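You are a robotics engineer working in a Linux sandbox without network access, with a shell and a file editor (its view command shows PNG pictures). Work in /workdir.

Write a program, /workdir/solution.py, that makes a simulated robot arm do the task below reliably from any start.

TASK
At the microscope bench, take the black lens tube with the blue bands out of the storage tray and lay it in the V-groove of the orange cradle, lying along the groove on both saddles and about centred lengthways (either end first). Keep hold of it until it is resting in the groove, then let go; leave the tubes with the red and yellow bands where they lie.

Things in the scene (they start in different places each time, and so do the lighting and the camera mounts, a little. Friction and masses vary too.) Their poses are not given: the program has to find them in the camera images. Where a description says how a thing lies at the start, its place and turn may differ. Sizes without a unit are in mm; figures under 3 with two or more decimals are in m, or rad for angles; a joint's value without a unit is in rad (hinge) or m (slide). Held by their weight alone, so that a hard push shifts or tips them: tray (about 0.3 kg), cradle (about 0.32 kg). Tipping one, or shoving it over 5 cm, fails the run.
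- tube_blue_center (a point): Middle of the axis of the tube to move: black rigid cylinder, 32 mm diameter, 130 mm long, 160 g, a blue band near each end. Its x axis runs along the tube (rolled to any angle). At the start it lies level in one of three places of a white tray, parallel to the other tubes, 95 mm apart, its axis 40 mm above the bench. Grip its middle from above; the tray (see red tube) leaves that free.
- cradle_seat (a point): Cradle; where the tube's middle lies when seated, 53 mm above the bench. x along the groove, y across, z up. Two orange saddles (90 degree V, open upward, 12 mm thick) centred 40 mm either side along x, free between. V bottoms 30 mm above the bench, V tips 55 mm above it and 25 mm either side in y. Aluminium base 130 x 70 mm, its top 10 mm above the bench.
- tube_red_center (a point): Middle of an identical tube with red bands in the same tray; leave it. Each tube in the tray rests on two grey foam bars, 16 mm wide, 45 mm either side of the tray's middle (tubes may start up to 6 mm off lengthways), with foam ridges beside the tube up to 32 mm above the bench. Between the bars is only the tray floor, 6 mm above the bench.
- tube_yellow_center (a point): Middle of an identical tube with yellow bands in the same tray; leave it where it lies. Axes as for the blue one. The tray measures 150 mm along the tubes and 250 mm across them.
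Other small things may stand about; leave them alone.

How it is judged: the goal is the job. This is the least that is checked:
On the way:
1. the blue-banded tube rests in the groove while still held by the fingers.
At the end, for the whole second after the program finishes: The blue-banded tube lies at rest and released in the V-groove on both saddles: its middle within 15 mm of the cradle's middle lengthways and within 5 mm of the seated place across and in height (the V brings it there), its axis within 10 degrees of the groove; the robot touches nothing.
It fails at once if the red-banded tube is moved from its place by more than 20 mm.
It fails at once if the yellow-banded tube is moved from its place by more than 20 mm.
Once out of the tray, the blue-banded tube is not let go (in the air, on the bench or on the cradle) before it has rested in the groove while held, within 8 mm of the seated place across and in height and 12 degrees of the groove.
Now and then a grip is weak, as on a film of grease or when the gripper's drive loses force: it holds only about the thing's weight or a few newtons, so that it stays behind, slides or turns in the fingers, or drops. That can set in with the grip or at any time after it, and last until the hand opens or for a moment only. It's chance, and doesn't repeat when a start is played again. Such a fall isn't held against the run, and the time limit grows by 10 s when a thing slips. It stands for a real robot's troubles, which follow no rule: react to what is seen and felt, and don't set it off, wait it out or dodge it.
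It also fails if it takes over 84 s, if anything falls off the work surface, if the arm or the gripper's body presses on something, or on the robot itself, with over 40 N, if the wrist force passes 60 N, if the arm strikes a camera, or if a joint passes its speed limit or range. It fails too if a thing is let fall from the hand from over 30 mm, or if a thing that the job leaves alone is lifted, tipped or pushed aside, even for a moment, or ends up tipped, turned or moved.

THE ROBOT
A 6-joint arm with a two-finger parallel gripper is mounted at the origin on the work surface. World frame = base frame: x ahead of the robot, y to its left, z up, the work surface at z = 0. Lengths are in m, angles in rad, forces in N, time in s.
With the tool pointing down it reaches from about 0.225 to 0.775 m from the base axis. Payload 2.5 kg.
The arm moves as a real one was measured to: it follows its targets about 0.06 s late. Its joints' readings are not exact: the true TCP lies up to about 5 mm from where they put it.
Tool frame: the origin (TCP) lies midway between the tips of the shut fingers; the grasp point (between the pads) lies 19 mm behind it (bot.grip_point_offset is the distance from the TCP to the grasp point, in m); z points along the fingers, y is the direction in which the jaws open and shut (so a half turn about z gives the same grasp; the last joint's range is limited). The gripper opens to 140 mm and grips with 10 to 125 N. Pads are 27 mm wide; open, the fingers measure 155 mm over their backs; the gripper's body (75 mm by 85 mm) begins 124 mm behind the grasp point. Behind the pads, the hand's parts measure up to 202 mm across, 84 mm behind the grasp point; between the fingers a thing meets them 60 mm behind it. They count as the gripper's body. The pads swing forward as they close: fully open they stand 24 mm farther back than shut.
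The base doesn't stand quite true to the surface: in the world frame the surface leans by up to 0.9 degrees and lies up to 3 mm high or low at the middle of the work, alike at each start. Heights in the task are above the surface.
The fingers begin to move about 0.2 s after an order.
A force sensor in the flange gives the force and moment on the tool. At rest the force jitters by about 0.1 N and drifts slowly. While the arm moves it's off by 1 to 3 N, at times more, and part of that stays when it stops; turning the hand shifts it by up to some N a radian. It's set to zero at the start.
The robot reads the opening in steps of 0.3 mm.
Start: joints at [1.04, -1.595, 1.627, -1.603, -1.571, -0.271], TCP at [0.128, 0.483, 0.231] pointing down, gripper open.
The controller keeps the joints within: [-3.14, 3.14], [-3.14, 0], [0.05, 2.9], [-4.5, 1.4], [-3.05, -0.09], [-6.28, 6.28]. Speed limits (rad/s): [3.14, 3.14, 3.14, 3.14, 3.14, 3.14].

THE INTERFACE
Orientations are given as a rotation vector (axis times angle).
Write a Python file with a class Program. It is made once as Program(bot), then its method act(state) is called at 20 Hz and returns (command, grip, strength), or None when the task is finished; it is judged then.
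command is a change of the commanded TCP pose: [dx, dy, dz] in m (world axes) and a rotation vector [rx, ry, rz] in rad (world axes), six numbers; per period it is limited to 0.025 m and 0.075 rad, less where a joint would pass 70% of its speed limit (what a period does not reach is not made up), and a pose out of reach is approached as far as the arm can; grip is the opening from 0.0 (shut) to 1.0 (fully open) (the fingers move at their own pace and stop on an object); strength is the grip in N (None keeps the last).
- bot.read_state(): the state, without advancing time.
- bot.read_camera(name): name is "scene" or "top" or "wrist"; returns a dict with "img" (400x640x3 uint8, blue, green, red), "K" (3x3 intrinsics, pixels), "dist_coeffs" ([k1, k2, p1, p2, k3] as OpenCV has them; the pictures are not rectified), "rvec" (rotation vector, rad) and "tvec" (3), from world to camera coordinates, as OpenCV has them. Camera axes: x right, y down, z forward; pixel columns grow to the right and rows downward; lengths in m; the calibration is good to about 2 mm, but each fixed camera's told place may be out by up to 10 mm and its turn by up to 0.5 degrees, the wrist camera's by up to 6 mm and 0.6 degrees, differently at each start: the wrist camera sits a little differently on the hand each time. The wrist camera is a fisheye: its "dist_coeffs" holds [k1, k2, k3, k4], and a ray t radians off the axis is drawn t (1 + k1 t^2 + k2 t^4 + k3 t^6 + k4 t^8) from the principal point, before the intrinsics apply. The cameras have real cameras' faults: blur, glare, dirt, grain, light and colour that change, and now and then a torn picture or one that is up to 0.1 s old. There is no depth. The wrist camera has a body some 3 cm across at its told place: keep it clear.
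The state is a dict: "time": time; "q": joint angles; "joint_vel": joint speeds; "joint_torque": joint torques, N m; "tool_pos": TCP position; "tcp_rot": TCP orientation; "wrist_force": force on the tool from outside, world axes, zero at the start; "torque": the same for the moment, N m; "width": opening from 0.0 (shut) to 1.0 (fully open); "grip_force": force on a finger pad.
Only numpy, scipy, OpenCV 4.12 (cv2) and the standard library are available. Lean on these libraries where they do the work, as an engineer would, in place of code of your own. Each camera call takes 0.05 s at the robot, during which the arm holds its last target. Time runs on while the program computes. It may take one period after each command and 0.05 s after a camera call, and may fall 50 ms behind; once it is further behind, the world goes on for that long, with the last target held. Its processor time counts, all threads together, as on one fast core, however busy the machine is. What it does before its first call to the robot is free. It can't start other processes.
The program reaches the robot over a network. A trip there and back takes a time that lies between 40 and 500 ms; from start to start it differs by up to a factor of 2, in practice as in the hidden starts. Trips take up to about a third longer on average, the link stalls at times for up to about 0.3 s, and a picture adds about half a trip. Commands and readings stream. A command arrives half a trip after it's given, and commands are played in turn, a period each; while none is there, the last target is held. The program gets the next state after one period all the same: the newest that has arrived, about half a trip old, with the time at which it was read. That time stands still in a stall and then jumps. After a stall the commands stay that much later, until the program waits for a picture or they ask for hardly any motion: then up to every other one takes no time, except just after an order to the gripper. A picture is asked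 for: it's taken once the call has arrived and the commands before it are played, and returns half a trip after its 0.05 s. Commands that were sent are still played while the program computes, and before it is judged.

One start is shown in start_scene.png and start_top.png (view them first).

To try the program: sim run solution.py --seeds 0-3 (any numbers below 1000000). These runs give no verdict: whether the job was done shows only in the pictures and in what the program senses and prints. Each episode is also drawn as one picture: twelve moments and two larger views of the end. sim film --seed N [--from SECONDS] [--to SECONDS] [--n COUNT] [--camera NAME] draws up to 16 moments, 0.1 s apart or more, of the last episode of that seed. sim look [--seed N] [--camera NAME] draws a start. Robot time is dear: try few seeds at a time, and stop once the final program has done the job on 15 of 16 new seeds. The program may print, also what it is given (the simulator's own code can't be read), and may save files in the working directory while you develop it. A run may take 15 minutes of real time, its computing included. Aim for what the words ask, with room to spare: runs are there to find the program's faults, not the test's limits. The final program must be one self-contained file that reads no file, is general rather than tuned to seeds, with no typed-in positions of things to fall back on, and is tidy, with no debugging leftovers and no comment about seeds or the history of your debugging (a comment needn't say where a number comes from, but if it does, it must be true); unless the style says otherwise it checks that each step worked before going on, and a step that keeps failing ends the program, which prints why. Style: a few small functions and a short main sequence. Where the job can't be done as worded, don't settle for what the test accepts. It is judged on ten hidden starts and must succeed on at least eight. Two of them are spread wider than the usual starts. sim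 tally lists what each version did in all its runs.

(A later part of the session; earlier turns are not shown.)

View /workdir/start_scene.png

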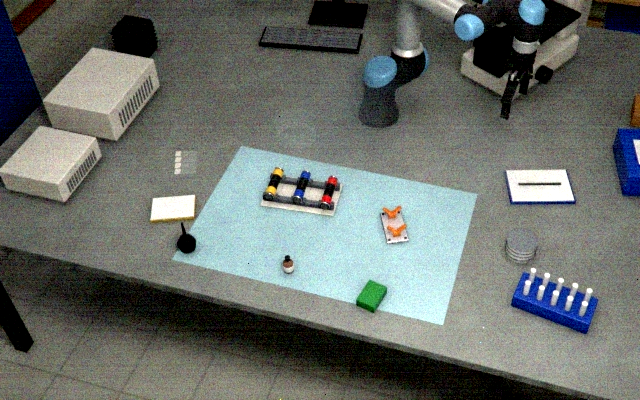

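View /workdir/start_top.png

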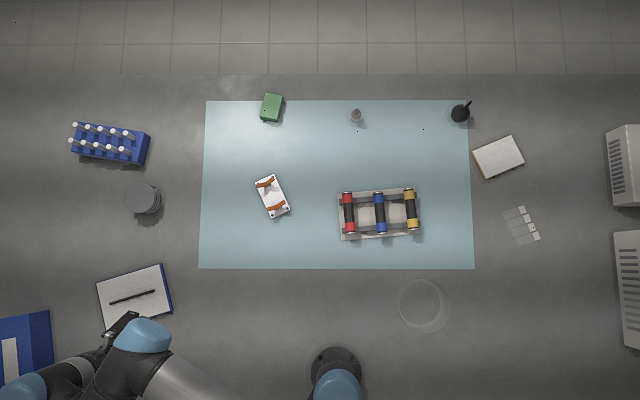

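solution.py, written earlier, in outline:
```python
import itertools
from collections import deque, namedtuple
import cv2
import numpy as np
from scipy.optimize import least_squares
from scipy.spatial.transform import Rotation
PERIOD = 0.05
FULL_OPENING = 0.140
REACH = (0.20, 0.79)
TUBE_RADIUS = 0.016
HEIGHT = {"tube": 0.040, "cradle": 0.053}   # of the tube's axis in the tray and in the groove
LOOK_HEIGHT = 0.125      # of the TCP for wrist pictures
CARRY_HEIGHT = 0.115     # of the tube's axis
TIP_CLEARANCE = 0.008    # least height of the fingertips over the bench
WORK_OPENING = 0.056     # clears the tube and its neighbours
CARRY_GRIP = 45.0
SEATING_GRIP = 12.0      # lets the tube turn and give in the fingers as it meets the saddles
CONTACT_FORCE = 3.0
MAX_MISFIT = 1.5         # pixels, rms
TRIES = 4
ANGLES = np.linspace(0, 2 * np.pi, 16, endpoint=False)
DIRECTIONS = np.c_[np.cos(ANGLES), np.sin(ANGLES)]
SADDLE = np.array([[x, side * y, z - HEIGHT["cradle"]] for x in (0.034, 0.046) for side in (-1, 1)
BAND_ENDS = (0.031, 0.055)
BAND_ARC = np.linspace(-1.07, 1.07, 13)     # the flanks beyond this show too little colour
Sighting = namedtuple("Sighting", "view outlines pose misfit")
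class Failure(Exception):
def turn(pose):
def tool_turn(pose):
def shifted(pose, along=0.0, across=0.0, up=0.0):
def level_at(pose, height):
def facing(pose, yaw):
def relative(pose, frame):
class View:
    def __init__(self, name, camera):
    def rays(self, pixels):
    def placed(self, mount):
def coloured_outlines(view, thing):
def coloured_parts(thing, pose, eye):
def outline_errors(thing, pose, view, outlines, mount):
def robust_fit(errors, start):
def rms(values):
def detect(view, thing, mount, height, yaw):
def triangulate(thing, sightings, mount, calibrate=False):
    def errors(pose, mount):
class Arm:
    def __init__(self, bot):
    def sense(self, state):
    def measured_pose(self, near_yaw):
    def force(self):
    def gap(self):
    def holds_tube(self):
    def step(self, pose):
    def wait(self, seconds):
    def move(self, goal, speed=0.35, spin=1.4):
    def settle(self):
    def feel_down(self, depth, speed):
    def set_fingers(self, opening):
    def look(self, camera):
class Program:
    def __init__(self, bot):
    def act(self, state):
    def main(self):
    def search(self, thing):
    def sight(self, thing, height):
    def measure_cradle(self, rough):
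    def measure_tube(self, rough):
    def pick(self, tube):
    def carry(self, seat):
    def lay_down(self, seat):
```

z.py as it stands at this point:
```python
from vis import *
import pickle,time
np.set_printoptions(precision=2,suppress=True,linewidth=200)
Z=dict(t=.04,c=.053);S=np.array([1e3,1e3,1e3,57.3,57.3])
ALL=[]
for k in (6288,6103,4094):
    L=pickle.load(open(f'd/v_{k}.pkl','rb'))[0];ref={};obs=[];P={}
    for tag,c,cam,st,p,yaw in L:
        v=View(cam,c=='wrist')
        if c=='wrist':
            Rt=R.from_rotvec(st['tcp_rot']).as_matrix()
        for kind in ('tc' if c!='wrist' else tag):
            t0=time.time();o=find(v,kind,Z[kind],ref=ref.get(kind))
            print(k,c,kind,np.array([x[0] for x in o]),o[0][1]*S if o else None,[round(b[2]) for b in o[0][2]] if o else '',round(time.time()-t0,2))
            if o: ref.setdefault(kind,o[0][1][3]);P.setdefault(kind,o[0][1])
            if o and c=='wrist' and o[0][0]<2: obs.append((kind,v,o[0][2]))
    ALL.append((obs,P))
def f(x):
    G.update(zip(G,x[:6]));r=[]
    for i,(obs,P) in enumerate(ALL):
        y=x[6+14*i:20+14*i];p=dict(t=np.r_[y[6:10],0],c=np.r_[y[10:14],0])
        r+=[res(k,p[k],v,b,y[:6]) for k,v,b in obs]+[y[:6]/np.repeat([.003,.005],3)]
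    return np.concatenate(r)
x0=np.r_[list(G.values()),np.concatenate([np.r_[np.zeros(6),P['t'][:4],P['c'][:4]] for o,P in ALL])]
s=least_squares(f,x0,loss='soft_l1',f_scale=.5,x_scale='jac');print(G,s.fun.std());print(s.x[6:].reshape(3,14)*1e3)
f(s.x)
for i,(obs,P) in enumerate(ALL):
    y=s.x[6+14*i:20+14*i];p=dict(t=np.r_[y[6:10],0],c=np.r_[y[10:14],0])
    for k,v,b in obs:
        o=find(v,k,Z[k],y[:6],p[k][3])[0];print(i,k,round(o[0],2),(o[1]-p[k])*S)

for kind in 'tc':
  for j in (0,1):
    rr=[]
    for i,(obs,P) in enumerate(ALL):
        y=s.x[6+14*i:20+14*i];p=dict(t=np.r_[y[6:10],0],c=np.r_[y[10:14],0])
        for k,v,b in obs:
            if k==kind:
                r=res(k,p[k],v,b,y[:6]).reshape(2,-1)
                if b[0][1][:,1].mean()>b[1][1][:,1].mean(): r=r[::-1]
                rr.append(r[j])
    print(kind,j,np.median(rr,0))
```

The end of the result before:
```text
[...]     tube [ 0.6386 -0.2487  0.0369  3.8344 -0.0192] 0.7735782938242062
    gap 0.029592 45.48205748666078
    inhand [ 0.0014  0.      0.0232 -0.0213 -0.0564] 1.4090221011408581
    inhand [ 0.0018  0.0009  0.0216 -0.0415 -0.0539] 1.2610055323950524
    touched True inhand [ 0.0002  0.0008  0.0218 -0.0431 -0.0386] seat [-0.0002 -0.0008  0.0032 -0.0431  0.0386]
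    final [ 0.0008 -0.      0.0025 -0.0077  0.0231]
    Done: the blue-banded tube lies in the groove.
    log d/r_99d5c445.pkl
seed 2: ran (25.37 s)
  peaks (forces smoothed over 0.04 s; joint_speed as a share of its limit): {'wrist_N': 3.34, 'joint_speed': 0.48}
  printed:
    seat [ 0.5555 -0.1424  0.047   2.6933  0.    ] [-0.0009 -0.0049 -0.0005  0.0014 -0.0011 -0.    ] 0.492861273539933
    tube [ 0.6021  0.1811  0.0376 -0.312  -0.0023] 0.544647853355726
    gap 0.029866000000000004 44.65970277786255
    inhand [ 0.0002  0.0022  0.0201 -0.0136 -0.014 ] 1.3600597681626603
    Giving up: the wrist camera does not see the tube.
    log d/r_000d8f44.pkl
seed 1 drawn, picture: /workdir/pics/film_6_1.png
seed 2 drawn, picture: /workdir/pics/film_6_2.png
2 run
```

```bash
cd /workdir; cat > show.py <<'E'
import sys,pickle,cv2,numpy as np
pics,tr=pickle.load(open(sys.argv[1],'rb'))
np.set_printoptions(precision=2,suppress=True,linewidth=200)
keys=sys.argv[2:]
for st,p,o,s,n in tr:
    if any(k in n for k in keys): print('%.2f'%st['time'],n,(st['tool_pos']*1e3),'%.1f'%(p[2]*1e3),'F',st['wrist_force'],'T',st['torque']*10,'w %.1f g %.1f'%(st['width']*140,st['grip_force']))
E
python3 show.py d/r_99d5c445.pkl lay_down release | cut -c1-170 | awk 'NR>20' | head -150
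cat > z.py <<'E'
import pickle,cv2,numpy as np
a=pickle.load(open('d/r_99d5c445.pkl','rb'))[0];b=pickle.load(open('d/r_000d8f44.pkl','rb'))[0]
print(len(a),len(b))
c=lambda p:cv2.resize(p[1]['img'][110:340,225:395],None,fx=2.8,fy=2.8,interpolation=cv2.INTER_CUBIC)
cv2.imwrite('m.png',np.vstack([np.hstack([c(p) for p in x[-4:]]) for x in (a,b)]))
E
python3 z.py
```

View /workdir/m.png

View /workdir/pics/film_6_1.png

```text
24.52 lay_down/feel_down/settle [428.07 199.19  60.92] 41.8 F [ 2.32  7.73 -2.62] T [ 0.2   0.14 -1.28] w 29.6 g 45.2
24.57 lay_down/feel_down/settle [428.02 199.18  56.53] 41.8 F [ 0.09  7.28 -1.74] T [ 0.21  0.15 -1.25] w 29.6 g 45.2
24.62 lay_down/feel_down/settle [428.   199.18  52.52] 41.8 F [ 0.46  7.61 -2.38] T [ 0.2   0.12 -1.36] w 29.6 g 45.2
24.68 lay_down/feel_down/settle [427.97 199.18  48.48] 41.8 F [ 0.44  8.23 -2.16] T [ 0.29  0.15 -1.25] w 29.6 g 45.2
24.72 lay_down/feel_down/settle [427.95 199.17  46.09] 41.8 F [ 0.29  8.29 -1.79] T [ 0.17  0.17 -1.17] w 29.6 g 45.2
24.77 lay_down/feel_down/settle [427.97 199.17  43.94] 41.8 F [ 1.62  7.26 -2.38] T [ 0.29  0.14 -1.2 ] w 29.6 g 45.2
24.82 lay_down/feel_down/settle [427.96 199.17  42.46] 41.8 F [ 0.54  7.4  -2.35] T [ 0.29  0.08 -1.22] w 29.6 g 45.2
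24.87 lay_down/feel_down/settle/wait [427.93 199.17  41.74] 41.8 F [ 0.66  6.88 -1.52] T [ 0.18  0.22 -1.17] w 29.6 g 45.2
24.92 lay_down/feel_down/settle/wait [427.97 199.17  41.59] 41.8 F [ 0.86  7.14 -1.25] T [ 0.22  0.1  -1.19] w 29.6 g 45.2
24.97 lay_down/feel_down/settle/wait [428.03 199.18  41.63] 41.8 F [ 1.05  7.05 -1.45] T [ 0.19  0.06 -1.15] w 29.6 g 45.2
25.02 lay_down/feel_down/settle/wait [428.05 199.19  41.65] 41.8 F [ 1.21  7.09 -1.1 ] T [ 0.21  0.11 -1.12] w 29.6 g 45.2
25.07 lay_down/feel_down [428.06 199.19  41.67] 41.7 F [ 1.11  6.79 -1.42] T [ 0.21  0.19 -1.12] w 29.6 g 45.2
25.12 lay_down/feel_down [428.06 199.19  41.68] 41.5 F [ 1.   6.9 -1.3] T [ 0.12 -0.04 -1.25] w 29.6 g 45.2
25.17 lay_down/feel_down [428.06 199.19  41.67] 41.4 F [ 0.99  7.02 -1.24] T [ 0.19  0.16 -1.14] w 29.6 g 45.2
25.22 lay_down/feel_down [428.06 199.19  41.68] 41.2 F [ 1.13  7.27 -1.47] T [ 0.23  0.2  -1.14] w 29.6 g 45.2
25.27 lay_down/feel_down [428.05 199.19  41.67] 41.1 F [ 1.24  6.77 -1.11] T [ 0.33  0.2  -1.1 ] w 29.6 g 45.2
25.32 lay_down/feel_down [428.06 199.19  41.67] 40.9 F [ 1.51  6.95 -1.37] T [ 0.2   0.16 -1.15] w 29.6 g 45.2
25.37 lay_down/feel_down [428.07 199.19  41.68] 40.8 F [ 0.93  6.9  -1.32] T [ 0.17  0.06 -1.16] w 29.6 g 45.2
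25.43 lay_down/feel_down [428.06 199.19  41.67] 40.6 F [ 0.96  7.32 -1.17] T [ 0.18  0.08 -1.19] w 29.6 g 45.2
25.47 lay_down/feel_down [428.06 199.19  41.68] 40.5 F [ 0.88  7.05 -1.28] T [ 0.24  0.22 -1.17] w 29.6 g 45.2
25.52 lay_down/feel_down [428.06 199.18  41.67] 40.3 F [ 0.92  7.16 -1.35] T [ 0.21  0.01 -1.21] w 29.6 g 45.2
25.57 lay_down/feel_down [428.08 199.2   41.58] 40.2 F [ 1.02  7.16 -1.29] T [ 0.24  0.06 -1.23] w 29.6 g 45.2
25.62 lay_down/feel_down [428.07 199.19  41.43] 40.0 F [ 1.18  7.28 -1.53] T [ 0.21  0.1  -1.16] w 29.6 g 45.2
25.66 lay_down/feel_down [428.06 199.19  41.3 ] 39.9 F [ 0.99  7.05 -1.39] T [ 0.31  0.07 -1.08] w 29.6 g 45.2
25.72 lay_down/feel_down [428.06 199.19  41.12] 39.7 F [ 1.4   7.55 -1.65] T [ 0.22 -0.04 -1.26] w 29.6 g 45.2
25.77 lay_down/feel_down [428.06 199.19  40.97] 39.6 F [ 1.37  7.61 -1.21] T [ 0.29  0.12 -1.34] w 29.6 g 45.2
25.82 lay_down/feel_down [428.06 199.19  40.82] 39.4 F [ 1.08  7.56 -1.35] T [ 0.17  0.05 -1.31] w 29.6 g 45.2
25.87 lay_down/feel_down [428.06 199.19  40.67] 39.3 F [ 1.07  7.94 -1.55] T [ 0.28  0.04 -1.23] w 29.6 g 45.2
25.92 lay_down/feel_down [428.06 199.19  40.52] 39.1 F [ 1.19  7.72 -1.53] T [ 0.26  0.11 -1.2 ] w 29.6 g 45.2
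25.97 lay_down/feel_down [428.06 199.19  40.37] 39.0 F [ 1.46  7.77 -1.29] T [ 0.39  0.04 -1.34] w 29.6 g 45.2
26.02 lay_down/feel_down [428.06 199.19  40.22] 38.8 F [ 1.23  7.4  -1.54] T [ 0.3   0.04 -1.05] w 29.6 g 45.2
26.07 lay_down/feel_down [428.06 199.19  40.05] 38.7 F [ 1.66  6.99 -1.36] T [ 0.31 -0.04 -1.14] w 29.6 g 45.2
26.12 lay_down/feel_down [428.07 199.19  39.92] 38.5 F [ 1.22  6.9  -1.79] T [ 0.19 -0.05 -1.08] w 29.6 g 45.2
26.18 lay_down/feel_down [428.07 199.19  39.75] 38.4 F [ 0.96  7.4  -1.87] T [ 0.18  0.05 -1.16] w 29.6 g 45.2
26.22 lay_down/feel_down [428.06 199.19  39.63] 38.2 F [ 1.13  7.53 -1.77] T [ 0.13  0.03 -1.2 ] w 29.6 g 45.2
26.27 lay_down/feel_down [428.06 199.19  39.47] 38.1 F [ 1.25  7.21 -1.74] T [ 0.25 -0.1  -1.3 ] w 29.6 g 45.2
26.32 lay_down/feel_down [428.06 199.18  39.32] 37.9 F [ 1.51  7.34 -1.65] T [ 0.27  0.09 -1.23] w 29.6 g 45.2
26.38 lay_down/feel_down [428.06 199.19  39.15] 37.8 F [ 1.15  7.43 -2.07] T [ 0.28  0.1  -1.26] w 29.6 g 45.2
26.42 lay_down/feel_down [428.06 199.19  39.02] 37.6 F [ 0.77  7.06 -1.92] T [ 0.25 -0.01 -1.2 ] w 29.6 g 45.2
26.47 lay_down/feel_down [428.06 199.19  38.87] 37.5 F [ 0.86  7.4  -2.13] T [ 0.27 -0.04 -1.07] w 29.6 g 45.2
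26.52 lay_down/feel_down [428.06 199.19  38.72] 37.3 F [ 1.23  7.24 -1.93] T [ 0.18  0.07 -1.18] w 29.6 g 45.2
26.57 lay_down/feel_down [428.06 199.19  38.58] 37.2 F [ 1.11  7.27 -2.13] T [ 0.19 -0.01 -1.11] w 29.6 g 45.2
26.62 lay_down/feel_down [428.06 199.19  38.4 ] 37.0 F [ 0.86  7.23 -1.81] T [ 0.16  0.02 -1.2 ] w 29.6 g 45.2
26.67 lay_down/feel_down [428.06 199.2   38.28] 36.9 F [ 1.01  6.94 -1.37] T [ 0.16  0.12 -1.25] w 29.6 g 45.2
26.73 lay_down/feel_down [428.06 199.2   38.1 ] 36.7 F [ 0.9   7.05 -1.63] T [ 0.14  0.07 -1.1 ] w 29.6 g 45.2
26.77 lay_down/feel_down [428.06 199.19  37.95] 36.6 F [ 0.74  6.81 -1.4 ] T [ 0.24  0.11 -1.15] w 29.6 g 45.2
26.82 lay_down/feel_down [428.06 199.2   37.8 ] 36.4 F [ 0.72  6.91 -1.39] T [ 0.23  0.08 -1.2 ] w 29.6 g 45.2
26.87 lay_down/feel_down [428.06 199.19  37.67] 36.3 F [ 1.01  6.7  -1.26] T [ 0.23  0.02 -1.16] w 29.6 g 45.2
26.92 lay_down/feel_down [428.06 199.19  37.53] 36.1 F [ 0.85  7.1  -1.4 ] T [ 0.14  0.03 -1.23] w 29.6 g 45.2
26.97 lay_down/feel_down [428.06 199.19  37.37] 36.0 F [ 0.54  7.   -1.9 ] T [ 0.12 -0.02 -1.09] w 29.6 g 45.2
27.02 lay_down/feel_down [428.06 199.19  37.2 ] 35.8 F [ 0.93  7.35 -1.9 ] T [ 0.24  0.07 -1.05] w 29.6 g 45.2
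27.07 lay_down/feel_down [428.06 199.19  37.05] 35.7 F [ 1.03  7.41 -1.71] T [ 0.13  0.07 -1.16] w 29.6 g 45.2
27.12 lay_down/feel_down [428.06 199.19  36.9 ] 35.5 F [ 0.81  6.58 -1.61] T [ 0.23  0.04 -1.12] w 29.6 g 45.2
27.18 lay_down/feel_down [428.05 199.19  36.74] 35.4 F [ 0.96  6.78 -1.58] T [ 0.21  0.03 -1.21] w 29.6 g 45.2
27.23 lay_down/feel_down [428.06 199.19  36.6 ] 35.2 F [ 0.98  6.67 -1.98] T [ 0.14 -0.04 -1.16] w 29.6 g 45.2
27.27 lay_down/feel_down [428.06 199.19  36.45] 35.1 F [ 1.19  7.11 -2.07] T [ 0.17 -0.1  -1.12] w 29.6 g 45.2
27.32 lay_down/feel_down [428.07 199.2   36.33] 34.9 F [ 0.92  7.08 -1.5 ] T [ 0.97 -0.17 -1.09] w 29.6 g 45.2
27.37 lay_down/feel_down [428.1  199.24  36.21] 34.8 F [ 0.63  7.53 -1.14] T [ 1.66 -0.2  -0.9 ] w 29.6 g 45.3
27.42 lay_down/feel_down [428.12 199.25  36.08] 34.6 F [ 0.88  7.67 -1.34] T [ 1.59 -0.38 -1.01] w 29.6 g 45.3
27.48 lay_down/feel_down [428.13 199.26  35.92] 34.5 F [ 0.72  7.74 -1.01] T [ 1.88 -0.45 -0.95] w 29.6 g 45.3
27.52 lay_down/feel_down [428.15 199.29  35.8 ] 34.3 F [-0.25  7.5   0.87] T [ 1.98  1.22 -1.28] w 29.6 g 45.4
27.57 lay_down/feel_down [428.22 199.29  35.73] 34.2 F [0.18 7.73 1.71] T [ 1.66  1.24 -1.32] w 29.6 g 45.5
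27.62 lay_down/feel_down [428.28 199.29  35.66] 34.0 F [-0.41  7.48  3.74] T [ 1.43  3.42 -1.27] w 29.6 g 45.7
27.67 lay_down/wait [428.34 199.3   35.6 ] 34.0 F [-1.08  7.02  6.16] T [ 0.47  4.99 -1.18] w 29.6 g 45.9
27.73 lay_down/wait [428.45 199.3   35.57] 34.0 F [-1.38  7.27  8.03] T [-0.07  6.26 -1.09] w 29.6 g 46.1
27.77 lay_down/wait [428.53 199.31  35.53] 34.0 F [-1.91  7.16  9.98] T [-0.31  7.07 -1.13] w 29.6 g 46.2
27.82 lay_down/wait [428.65 199.31  35.49] 34.0 F [-2.2   7.11 12.55] T [-0.77  8.26 -1.1 ] w 29.6 g 46.4
27.87 lay_down/wait [428.74 199.32  35.46] 34.0 F [-2.38  7.19 13.33] T [-0.88  8.92 -1.08] w 29.6 g 46.5
27.93 lay_down/wait [428.85 199.34  35.42] 34.0 F [-2.48  7.06 15.89] T [-1.16 10.26 -1.21] w 29.6 g 46.7
27.98 lay_down/wait [428.95 199.36  35.39] 34.0 F [-2.89  7.09 17.54] T [-1.43 10.96 -1.14] w 29.6 g 46.9
28.02 lay_down/wait [429.03 199.36  35.35] 34.0 F [-3.    6.99 19.32] T [-1.47 12.07 -1.07] w 29.6 g 47.0
28.07 lay_down/wait [429.14 199.38  35.32] 34.0 F [-2.95  6.62 21.03] T [-1.77 12.8  -1.03] w 29.6 g 47.2
28.12 lay_down/wait [429.23 199.4   35.3 ] 34.0 F [-2.99  6.76 22.51] T [-1.87 13.51 -1.1 ] w 29.6 g 47.3
28.17 lay_down/wait [429.27 199.41  35.3 ] 34.0 F [-3.02  6.83 21.97] T [-1.87 13.29 -1.33] w 29.6 g 47.3
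28.22 lay_down/wait [429.26 199.4   35.3 ] 34.0 F [-3.04  7.06 21.72] T [-1.87 13.32 -1.18] w 29.6 g 47.3
28.27 lay_down/wait [429.27 199.4   35.29] 34.0 F [-2.94  6.74 21.87] T [-1.83 13.16 -1.12] w 29.6 g 47.3
28.32 lay_down/wait [429.26 199.4   35.29] 34.0 F [-2.62  6.58 21.74] T [-1.83 13.08 -1.17] w 29.6 g 47.3
28.37 lay_down/wait [429.26 199.41  35.29] 34.0 F [-2.79  6.57 21.49] T [-1.87 13.13 -1.06] w 29.6 g 47.3
28.42 lay_down/wait [429.27 199.41  35.3 ] 34.0 F [-2.8   6.77 21.63] T [-1.82 13.   -1.12] w 29.6 g 47.3
28.47 lay_down/wait [429.27 199.4   35.3 ] 34.0 F [-2.81  6.8  21.66] T [-1.82 13.15 -1.14] w 29.6 g 47.3
28.52 lay_down/wait [429.27 199.4   35.3 ] 34.0 F [-2.82  6.38 21.77] T [-1.85 13.1  -1.15] w 29.6 g 47.3
28.57 lay_down/wait [429.27 199.4   35.3 ] 34.0 F [-2.83  6.42 21.43] T [-1.87 13.09 -1.22] w 29.6 g 47.3
28.62 lay_down/wait [429.27 199.4   35.3 ] 34.0 F [-2.78  6.86 21.67] T [-1.82 12.99 -1.22] w 29.6 g 47.3
28.68 lay_down/sight/look/wait [429.27 199.4   35.3 ] 34.0 F [-2.79  6.7  21.65] T [-1.82 13.11 -1.14] w 29.6 g 47.3
28.72 lay_down/sight/look/wait [429.27 199.4   35.3 ] 34.0 F [-2.85  6.53 21.81] T [-1.76 13.12 -1.2 ] w 29.6 g 47.3
28.77 lay_down/sight/look/wait [429.27 199.4   35.3 ] 34.0 F [-2.59  6.58 21.63] T [-1.9  13.12 -1.06] w 29.6 g 47.3
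28.82 lay_down/sight/look/wait [429.27 199.4   35.3 ] 34.0 F [-2.94  6.68 21.6 ] T [-1.9  13.07 -1.15] w 29.6 g 47.3
28.88 lay_down/sight/look/wait [429.27 199.4   35.3 ] 34.0 F [-2.98  6.64 21.39] T [-1.72 13.17 -1.25] w 29.6 g 47.3
28.92 lay_down/sight/look/wait [429.27 199.4   35.29] 34.0 F [-2.79  6.56 21.49] T [-1.81 13.08 -1.15] w 29.6 g 47.3
28.97 lay_down/sight/look/wait [429.27 199.41  35.3 ] 34.0 F [-2.8   6.47 21.54] T [-1.89 13.09 -1.12] w 29.6 g 47.3
29.02 release/set_fingers [429.27 199.41  35.3 ] 34.0 F [-2.79  6.98 21.67] T [-1.87 13.08 -1.11] w 29.6 g 47.3
29.73 release/set_fingers [429.27 199.4   35.3 ] 34.0 F [-2.76  6.71 21.58] T [-1.8  13.13 -1.11] w 29.6 g 47.3
29.77 release/set_fingers [429.27 199.4   35.3 ] 34.0 F [-2.86  6.88 21.47] T [-1.79 13.05 -1.11] w 29.6 g 47.3
29.82 release/set_fingers [429.27 199.4   35.3 ] 34.0 F [-2.69  6.55 21.49] T [-1.94 13.06 -1.12] w 29.6 g 47.3
29.88 release/set_fingers [429.27 199.4   35.3 ] 34.0 F [-2.85  6.67 21.29] T [-1.72 13.15 -1.1 ] w 29.6 g 47.3
29.92 release/set_fingers [429.26 199.41  35.3 ] 34.0 F [-2.68  6.58 21.87] T [-1.78 13.09 -1.17] w 29.6 g 47.3
29.97 release/set_fingers [429.27 199.4   35.3 ] 34.0 F [-2.8   6.76 21.75] T [-1.74 13.02 -1.18] w 29.6 g 47.3
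30.02 release/set_fingers [429.26 199.41  35.3 ] 34.0 F [-3.08  6.69 21.15] T [-1.76 13.05 -1.11] w 29.6 g 47.3
30.07 release/set_fingers [429.26 199.4   35.3 ] 34.0 F [-2.87  6.6  21.6 ] T [-1.83 13.09 -1.06] w 29.6 g 47.3
30.12 release/set_fingers [429.27 199.4   35.3 ] 34.0 F [-2.68  6.76 21.72] T [-1.76 13.16 -1.2 ] w 29.6 g 47.3
30.17 release/set_fingers [429.27 199.4   35.3 ] 34.0 F [-2.67  6.65 21.5 ] T [-1.89 13.14 -1.03] w 29.6 g 47.3
30.22 release/set_fingers [429.27 199.4   35.3 ] 34.0 F [-2.96  6.78 21.65] T [-1.66 13.14 -1.17] w 29.6 g 47.3
30.27 release/set_fingers [429.27 199.41  35.31] 34.0 F [-2.77  6.79 21.6 ] T [-1.76 13.14 -1.13] w 29.6 g 47.3
30.32 release/set_fingers [428.56 199.28  34.54] 34.0 F [ 0.22  7.52 -0.49] T [ 0.19  0.65 -1.08] w 41.6 g 0.0
30.38 release/set_fingers [428.24 199.22  34.16] 34.0 F [1.13 7.86 0.57] T [ 0.21  0.19 -1.3 ] w 53.7 g 0.0
30.42 release/move [428.19 199.22  34.06] 34.6 F [1.15 8.12 0.14] T [ 0.24  0.03 -1.26] w 55.9 g 0.0
30.47 release/move [428.2  199.21  34.03] 36.2 F [1.38 8.18 0.26] T [ 0.28  0.03 -1.36] w 55.9 g 0.0
30.52 release/move [428.19 199.21  34.01] 39.0 F [1.27 8.18 0.28] T [ 0.27  0.11 -1.37] w 55.9 g 0.0
30.57 release/move [428.19 199.21  34.01] 42.7 F [1.13 8.05 0.26] T [ 0.26 -0.01 -1.29] w 55.9 g 0.0
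30.62 release/move [428.19 199.21  34.01] 47.3 F [1.22 8.13 0.47] T [ 0.3   0.12 -1.3 ] w 55.9 g 0.0
30.68 release/move [428.19 199.21  34.  ] 52.8 F [1.33 8.23 0.11] T [ 0.29  0.04 -1.39] w 55.9 g 0.0
30.72 release/move [428.2  199.21  34.01] 58.8 F [1.5  8.43 0.35] T [ 0.34  0.09 -1.27] w 55.9 g 0.0
30.77 release/move [428.19 199.2   34.01] 65.4 F [1.06 8.26 0.23] T [ 0.37  0.11 -1.33] w 55.9 g 0.0
30.82 release/move [428.19 199.21  34.  ] 72.4 F [1.19 8.26 0.18] T [ 0.26  0.03 -1.39] w 55.9 g 0.0
30.87 release/move [428.16 199.2   34.03] 79.5 F [0.93 7.83 0.  ] T [ 0.25  0.13 -1.38] w 55.9 g 0.0
30.92 release/move [428.09 199.19  34.45] 86.6 F [ 1.65  7.53 -0.87] T [ 0.24 -0.06 -1.27] w 55.9 g 0.0
30.97 release/move [428.03 199.17  35.76] 93.6 F [ 1.43  7.28 -1.15] T [ 0.25  0.12 -1.19] w 55.9 g 0.0
31.02 release/move [428.01 199.17  38.14] 100.2 F [ 0.57  6.36 -1.66] T [ 0.21  0.02 -1.13] w 55.9 g 0.0
31.07 release/move [428.01 199.17  41.55] 106.2 F [ 1.02  7.82 -0.73] T [ 0.21  0.15 -1.22] w 55.9 g 0.0
31.12 release/move [428.04 199.18  46.73] 111.7 F [ 0.8   6.48 -1.09] T [ 0.19  0.14 -1.11] w 55.9 g 0.0
31.17 release/move [428.05 199.18  51.11] 116.3 F [ 0.47  7.29 -0.46] T [ 0.27  0.08 -1.05] w 55.9 g 0.0
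31.23 release/move [428.1  199.18  58.05] 120.0 F [0.71 7.66 0.11] T [ 0.27 -0.   -1.2 ] w 55.9 g 0.0
31.27 release/move [428.12 199.19  63.47] 122.8 F [1.76 7.76 0.27] T [ 0.13 -0.02 -1.2 ] w 55.9 g 0.0
31.32 release/move [428.15 199.2   70.32] 124.4 F [-0.06  7.79 -0.8 ] T [ 0.08 -0.04 -1.19] w 55.9 g 0.0
31.37 release/move [428.19 199.21  77.39] 125.0 F [0.95 8.41 1.76] T [ 0.3   0.02 -1.23] w 55.9 g 0.0
10 10
```

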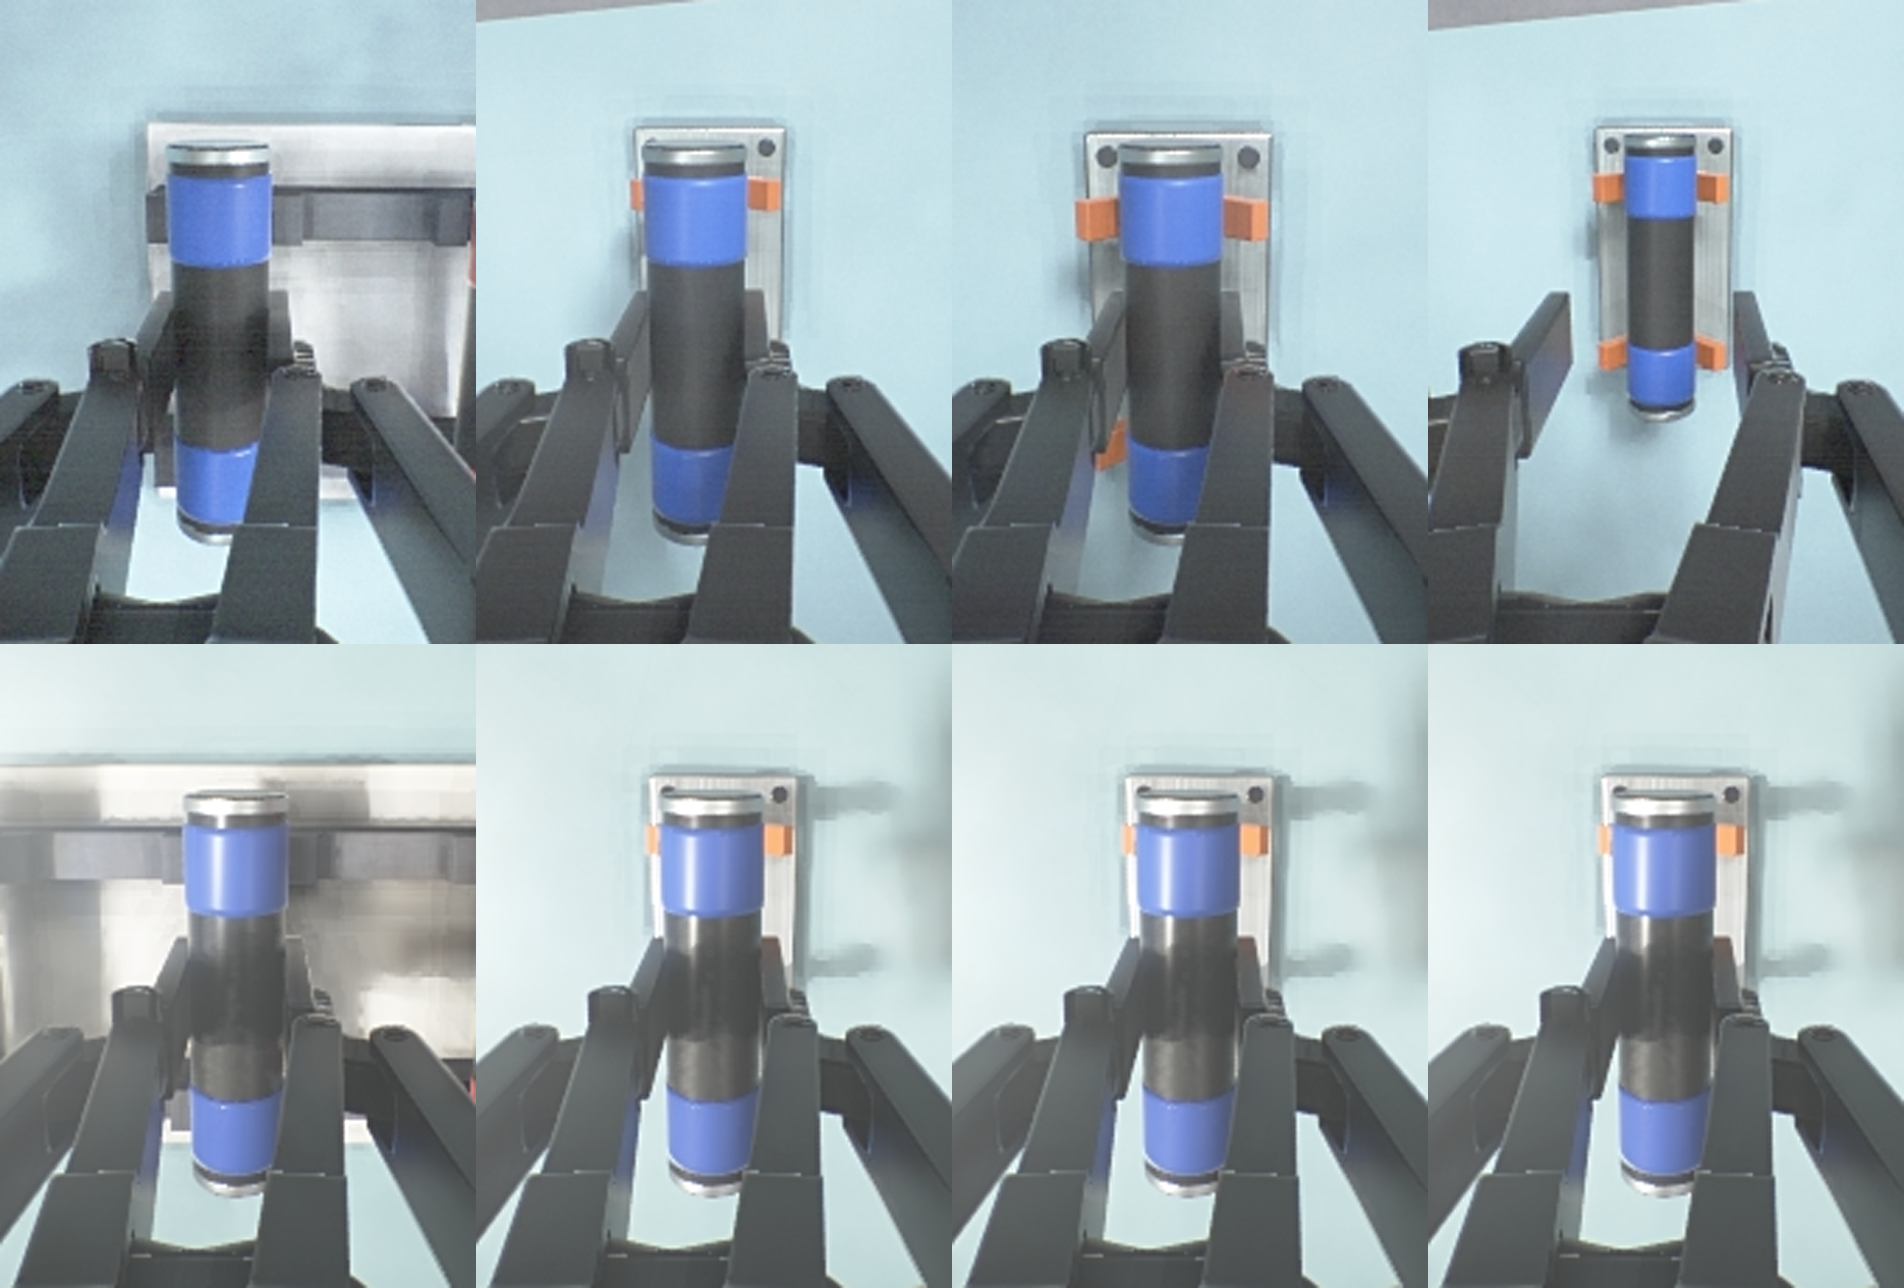

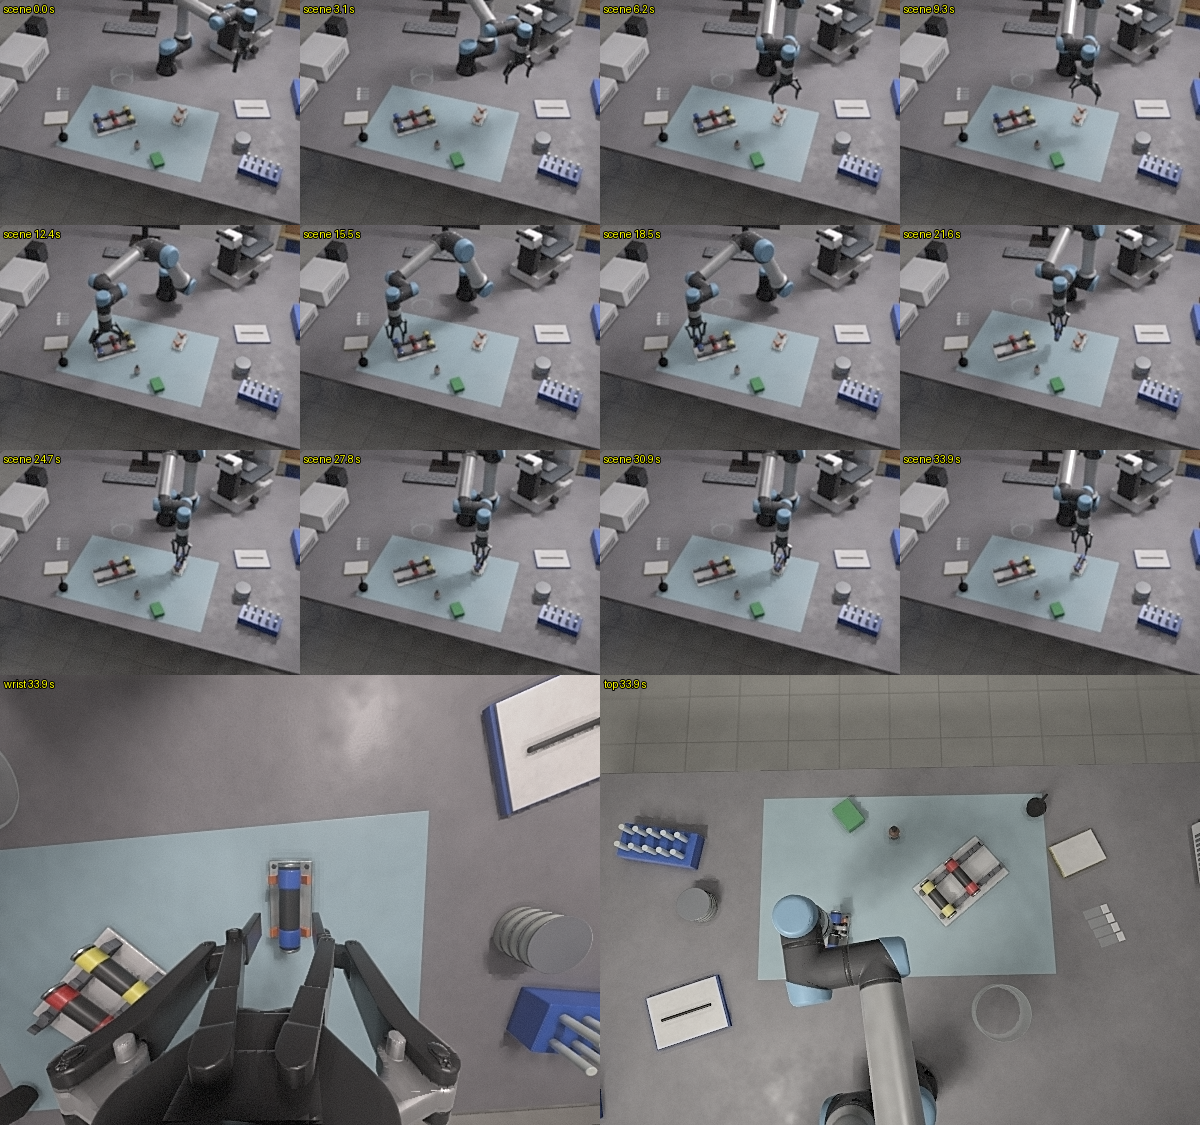

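```bash
cd /workdir; cat > cal.py <<'E'
import solution as S, pickle, numpy as np, sys
from solution import *
np.set_printoptions(precision=2,suppress=True,linewidth=220)
S.MAX_MISFIT=2.5
U=np.array([1e3,1e3,1e3,57.3,57.3])
runs=[]
for k in (6288,6103,4094):
    L=pickle.load(open(f'd/v_{k}.pkl','rb'))[0];obs=[];yaw={}
    for i,(tag,c,cam,st,p,y) in enumerate(L):
        if c!='wrist' or i in(3,8): continue
        th='tube' if tag=='t' else 'cradle';s=detect(View(c,cam),th,np.zeros(6),HEIGHT[th],yaw.setdefault(th,y))
        if s: obs.append((th,th,s,0))
    runs.append(obs)
for f,idx in (('99d5c445',[(2,'cradle','cradle',0),(3,'cradle','cradle',0),(4,'tube','tube',0),(5,'tube','tube',0),(6,'tube','tube',1),(8,'tube','cradle',1),(9,'tube','cradle',0)]),('000d8f44',[(2,'cradle','cradle',0),(3,'cradle','cradle',0),(4,'tube','tube',0),(5,'tube','tube',0),(6,'tube','tube',1)])):
    P=pickle.load(open(f'd/r_{f}.pkl','rb'))[0]
    runs.append([(th,at,detect(View('wrist',P[i][1]),th,np.zeros(6),HEIGHT[at],0.),h) for i,th,at,h in idx])
def err(th,pose,s,m,rnd,h):
    e=outline_errors(th,facing(pose,s.pose[3]),s.view,s.outlines,m)+rnd
    if h:
        rear=int(s.outlines[1][:,1].mean()>s.outlines[0][:,1].mean());e=e.reshape(2,-1);e[rear,[0,1,2,3,14,15]]=0;e=e.ravel()
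    return e
def f(x,parts=False):
    b0,b1,rad,arc,t,pw,pz,hx,rt,rc=x[:10]
    S.BAND_ENDS=(b0,b1);S.TUBE_RADIUS=rad;S.BAND_ARC=np.linspace(-arc,arc,13)
    S.SADDLE=np.array([[X,sd*y,z-.053] for X in(.04-hx,.04+hx) for sd in(-1,1) for y,z in((.025,.055),(.025+t,.055-t),(pw,pz))])
    r=[]
    for i,obs in enumerate(runs):
        y=x[10+15*i:25+15*i];p=dict(tube=y[6:11],cradle=np.r_[y[11:15],0])
        r+=[err(th,p[at],s,y[:6],rt if th=='tube' else rc,h) for th,at,s,h in obs]+[y[:6]/np.repeat([.003,.005],3),[y[10]/.01]]
    return r if parts else np.concatenate(r)
first=lambda obs,th:next(s.pose for t,a,s,h in obs if t==th)
x0=np.r_[.031,.055,.016,1.2,.0036,.009,.019,.006,0,0,np.concatenate([np.r_[np.zeros(6),first(o,'tube'),first(o,'cradle')[:4]] for o in runs])]
s=least_squares(f,x0,loss='soft_l1',f_scale=.4,x_scale='jac',max_nfev=25);print(s.x[:10]*1e3,s.fun.std());print(s.x[10:].reshape(-1,15)*1e3)
for e in f(s.x,1)[-16:]:
    if len(e)==32: print(np.round(e,1))
E
python3 cal.py
```

```text
[  31.46   54.6    14.27 1248.21    3.48   -7.48   13.63    4.36  652.02  561.38] 0.6072770036152821
[[   4.86   -2.44   -0.26    4.62   -0.36   -0.29  638.05 -248.16   38.5  3828.99   -1.47  428.24  199.17   53.42  -89.15]
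 [  -0.94   -5.11   -0.27    1.41   -0.82    0.02  602.13  181.31   38.3  -310.99    0.96  555.52 -142.48   47.46 2692.  ]
 [  -1.09   -0.66   -0.14    2.84    6.3     0.66  404.85 -258.02   41.84 -104.02    3.22  558.53  195.31   54.13 2799.33]
 [   4.8    -4.23   -0.27   -0.82   -0.31    5.1   638.22 -248.27   39.65  690.54    2.15  428.61  199.24   55.33  -98.25]
 [   2.26   -4.99   -0.28    0.56  -11.55   -4.25  601.98  181.49   39.93 -308.08   -2.23  555.63 -142.39   48.81 -445.17]]
[ 0.1  0.4  0.6  0.3 -0.1 -0.1  0.   0.  -0.3 -0.  -0.  -0.3  0.2  0.   0.3  0.3 -0.3  0.   0.1 -0.1  0.5  0.3  0.5  0.4  0.2  0.3  0.3  1.8  2.4  1.  -0.2 -0.1]
[-0.3  0.4  0.8  0.6  0.8  0.5  0.8  0.6  0.1  0.1 -0.3 -1.6 -1.4 -1.4 -0.8 -0.6  0.   0.5  0.8  0.5  0.1  0.4  0.6  0.3 -0.4 -0.3 -0.3 -0.6 -0.2 -0.7 -0.2 -0.1]
[-0.3 -0.  -0.1 -0.5 -0.9 -0.3 -0.6 -1.2 -1.3 -0.8 -0.5 -0.3 -0.7 -0.1  0.4  0.1 -1.  -1.  -0.9 -1.  -0.9 -0.6 -0.8 -1.  -0.6 -0.  -0.1 -0.1 -0.  -0.1  0.2 -0. ]
[-0.4  0.7  0.7  0.3  0.2  0.7  0.6  0.1 -0.4  0.1  0.5  0.6 -1.  -0.8 -0.7 -0.6 -1.1 -0.2  0.1 -0.3 -0.3  0.1  0.3 -0.  -0.3 -0.   0.  -0.2 -0.7 -0.4 -0.5 -0.8]
[ 0.   0.   0.   0.   0.7  0.5  0.2 -0.3 -0.7  0.2  0.7  1.   0.9  2.5  0.   0.  -1.6 -0.1 -0.1 -0.8 -0.7 -0.4 -0.5 -0.8 -1.3 -0.9 -0.6 -0.6 -1.3 -1.4 -1.4 -1.4]
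[ 0.   0.   0.   0.  -0.2 -0.2  0.   0.1 -0.7 -1.  -1.3 -1.5 -0.5  4.5  0.   0.  -1.8 -1.  -0.8 -1.3 -1.4 -0.6  0.1  0.2 -0.6 -0.3 -0.1  0.1 -0.4 -0.7 -1.1 -1.5]
[-0.6  0.3 -0.2 -0.6 -1.  -1.  -0.6 -0.2 -0.8  0.   0.3  0.6  0.4  0.3  0.3  0.1 -0.7 -0.3 -0.5 -1.2 -1.7 -1.2 -0.5 -0.5 -1.1  0.2  0.6  1.   0.6  0.7  0.7  0.2]
[-0.3  0.   0.  -0.3  0.2 -0.1  0.2  0.1 -0.1  0.1  0.3 -1.3 -1.  -0.8 -0.2 -0.2 -0.1  0.1 -0.1 -0.5 -0.8 -0.5 -0.2 -0.2 -0.3 -0.1  0.  -0.3 -0.3  0.   0.2  0.2]
[-0.3  0.   0.1 -0.1 -0.3  0.5  0.7  0.5  0.   0.1 -0.1 -0.4  0.3 -0.1  0.   0.1  0.   0.3  0.3 -0.3  0.1 -0.1  0.2  0.1 -0.3 -0.1 -0.1  0.4  0.5  0.5  0.2  0.3]
[-0.7  0.1  0.8  1.1 -0.3 -0.4 -0.1 -0.1 -0.3  0.8  0.8  0.  -0.4 -0.2  0.3  0.2 -0.7 -0.1  0.4  0.3 -0.5  0.   0.5  0.5 -0.2  0.6  0.6  0.1 -0.7  0.4  0.3 -0.1]
[-1.1 -0.1  0.4  0.2  0.  -0.1  0.5  0.8 -0.1  0.2  0.3 -0.1 -0.6  0.4  0.1 -0.4 -0.2  0.6  0.5  0.1 -0.1  0.2  0.7  1.  -0.1  0.4  0.3  0.2 -0.   1.5  1.3  0.7]
[-1.6  0.9  0.5 -0.6 -1.4 -1.  -0.1  0.2 -0.5 -0.4 -0.4 -0.6 -0.7  0.7  0.1 -0.7  0.   0.   0.   0.  -0.1 -0.   0.5  0.4 -0.4 -0.3 -0.2 -0.2  0.6  5.3  0.   0. ]
```

```bash
cd /workdir; cat > z.py <<'E'
import solution as S, pickle, numpy as np
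from solution import *
S.MAX_MISFIT=3
rows=[]
for f,idx in(('99d5c445',(4,5,6,7,8,9)),('000d8f44',(4,5,6,7,8,9))):
    P=pickle.load(open(f'd/r_{f}.pkl','rb'))[0];row=[];row2=[]
    for i in idx:
        v=View('wrist',P[i][1]);s=detect(v,'tube',np.zeros(6),.04 if i<7 else P[i][2]['tool_pos'][2]+.019 if i<9 or f[0]=='0' else .053,0.)
        b,g,r=cv2.split(cv2.GaussianBlur(v.img.astype(np.float32),(0,0),.7));sc=b-g-.6*abs(g-r)
        px=[cv2.fisheye.distortPoints(o[:,None],v.K,v.dist)[:,0] for o in s.outlines]
        c=np.vstack(px).mean(0).astype(int)-(30,85)
        for im,rr in((v.img,row),(cv2.cvtColor(np.clip(sc*3+30,0,255).astype(np.uint8),8),row2)):
            im=cv2.resize(im[c[1]:c[1]+170,c[0]:c[0]+60],None,fx=5,fy=5,interpolation=cv2.INTER_NEAREST)
            for p in px: cv2.polylines(im,[np.int32((p-c+.5)*5)],True,(0,255,0))
            rr.append(im)
    rows.append(np.hstack(row[:3]+row2[:3]))
cv2.imwrite('m.png',np.vstack(rows))
E
python3 z.py
```

View /workdir/m.png

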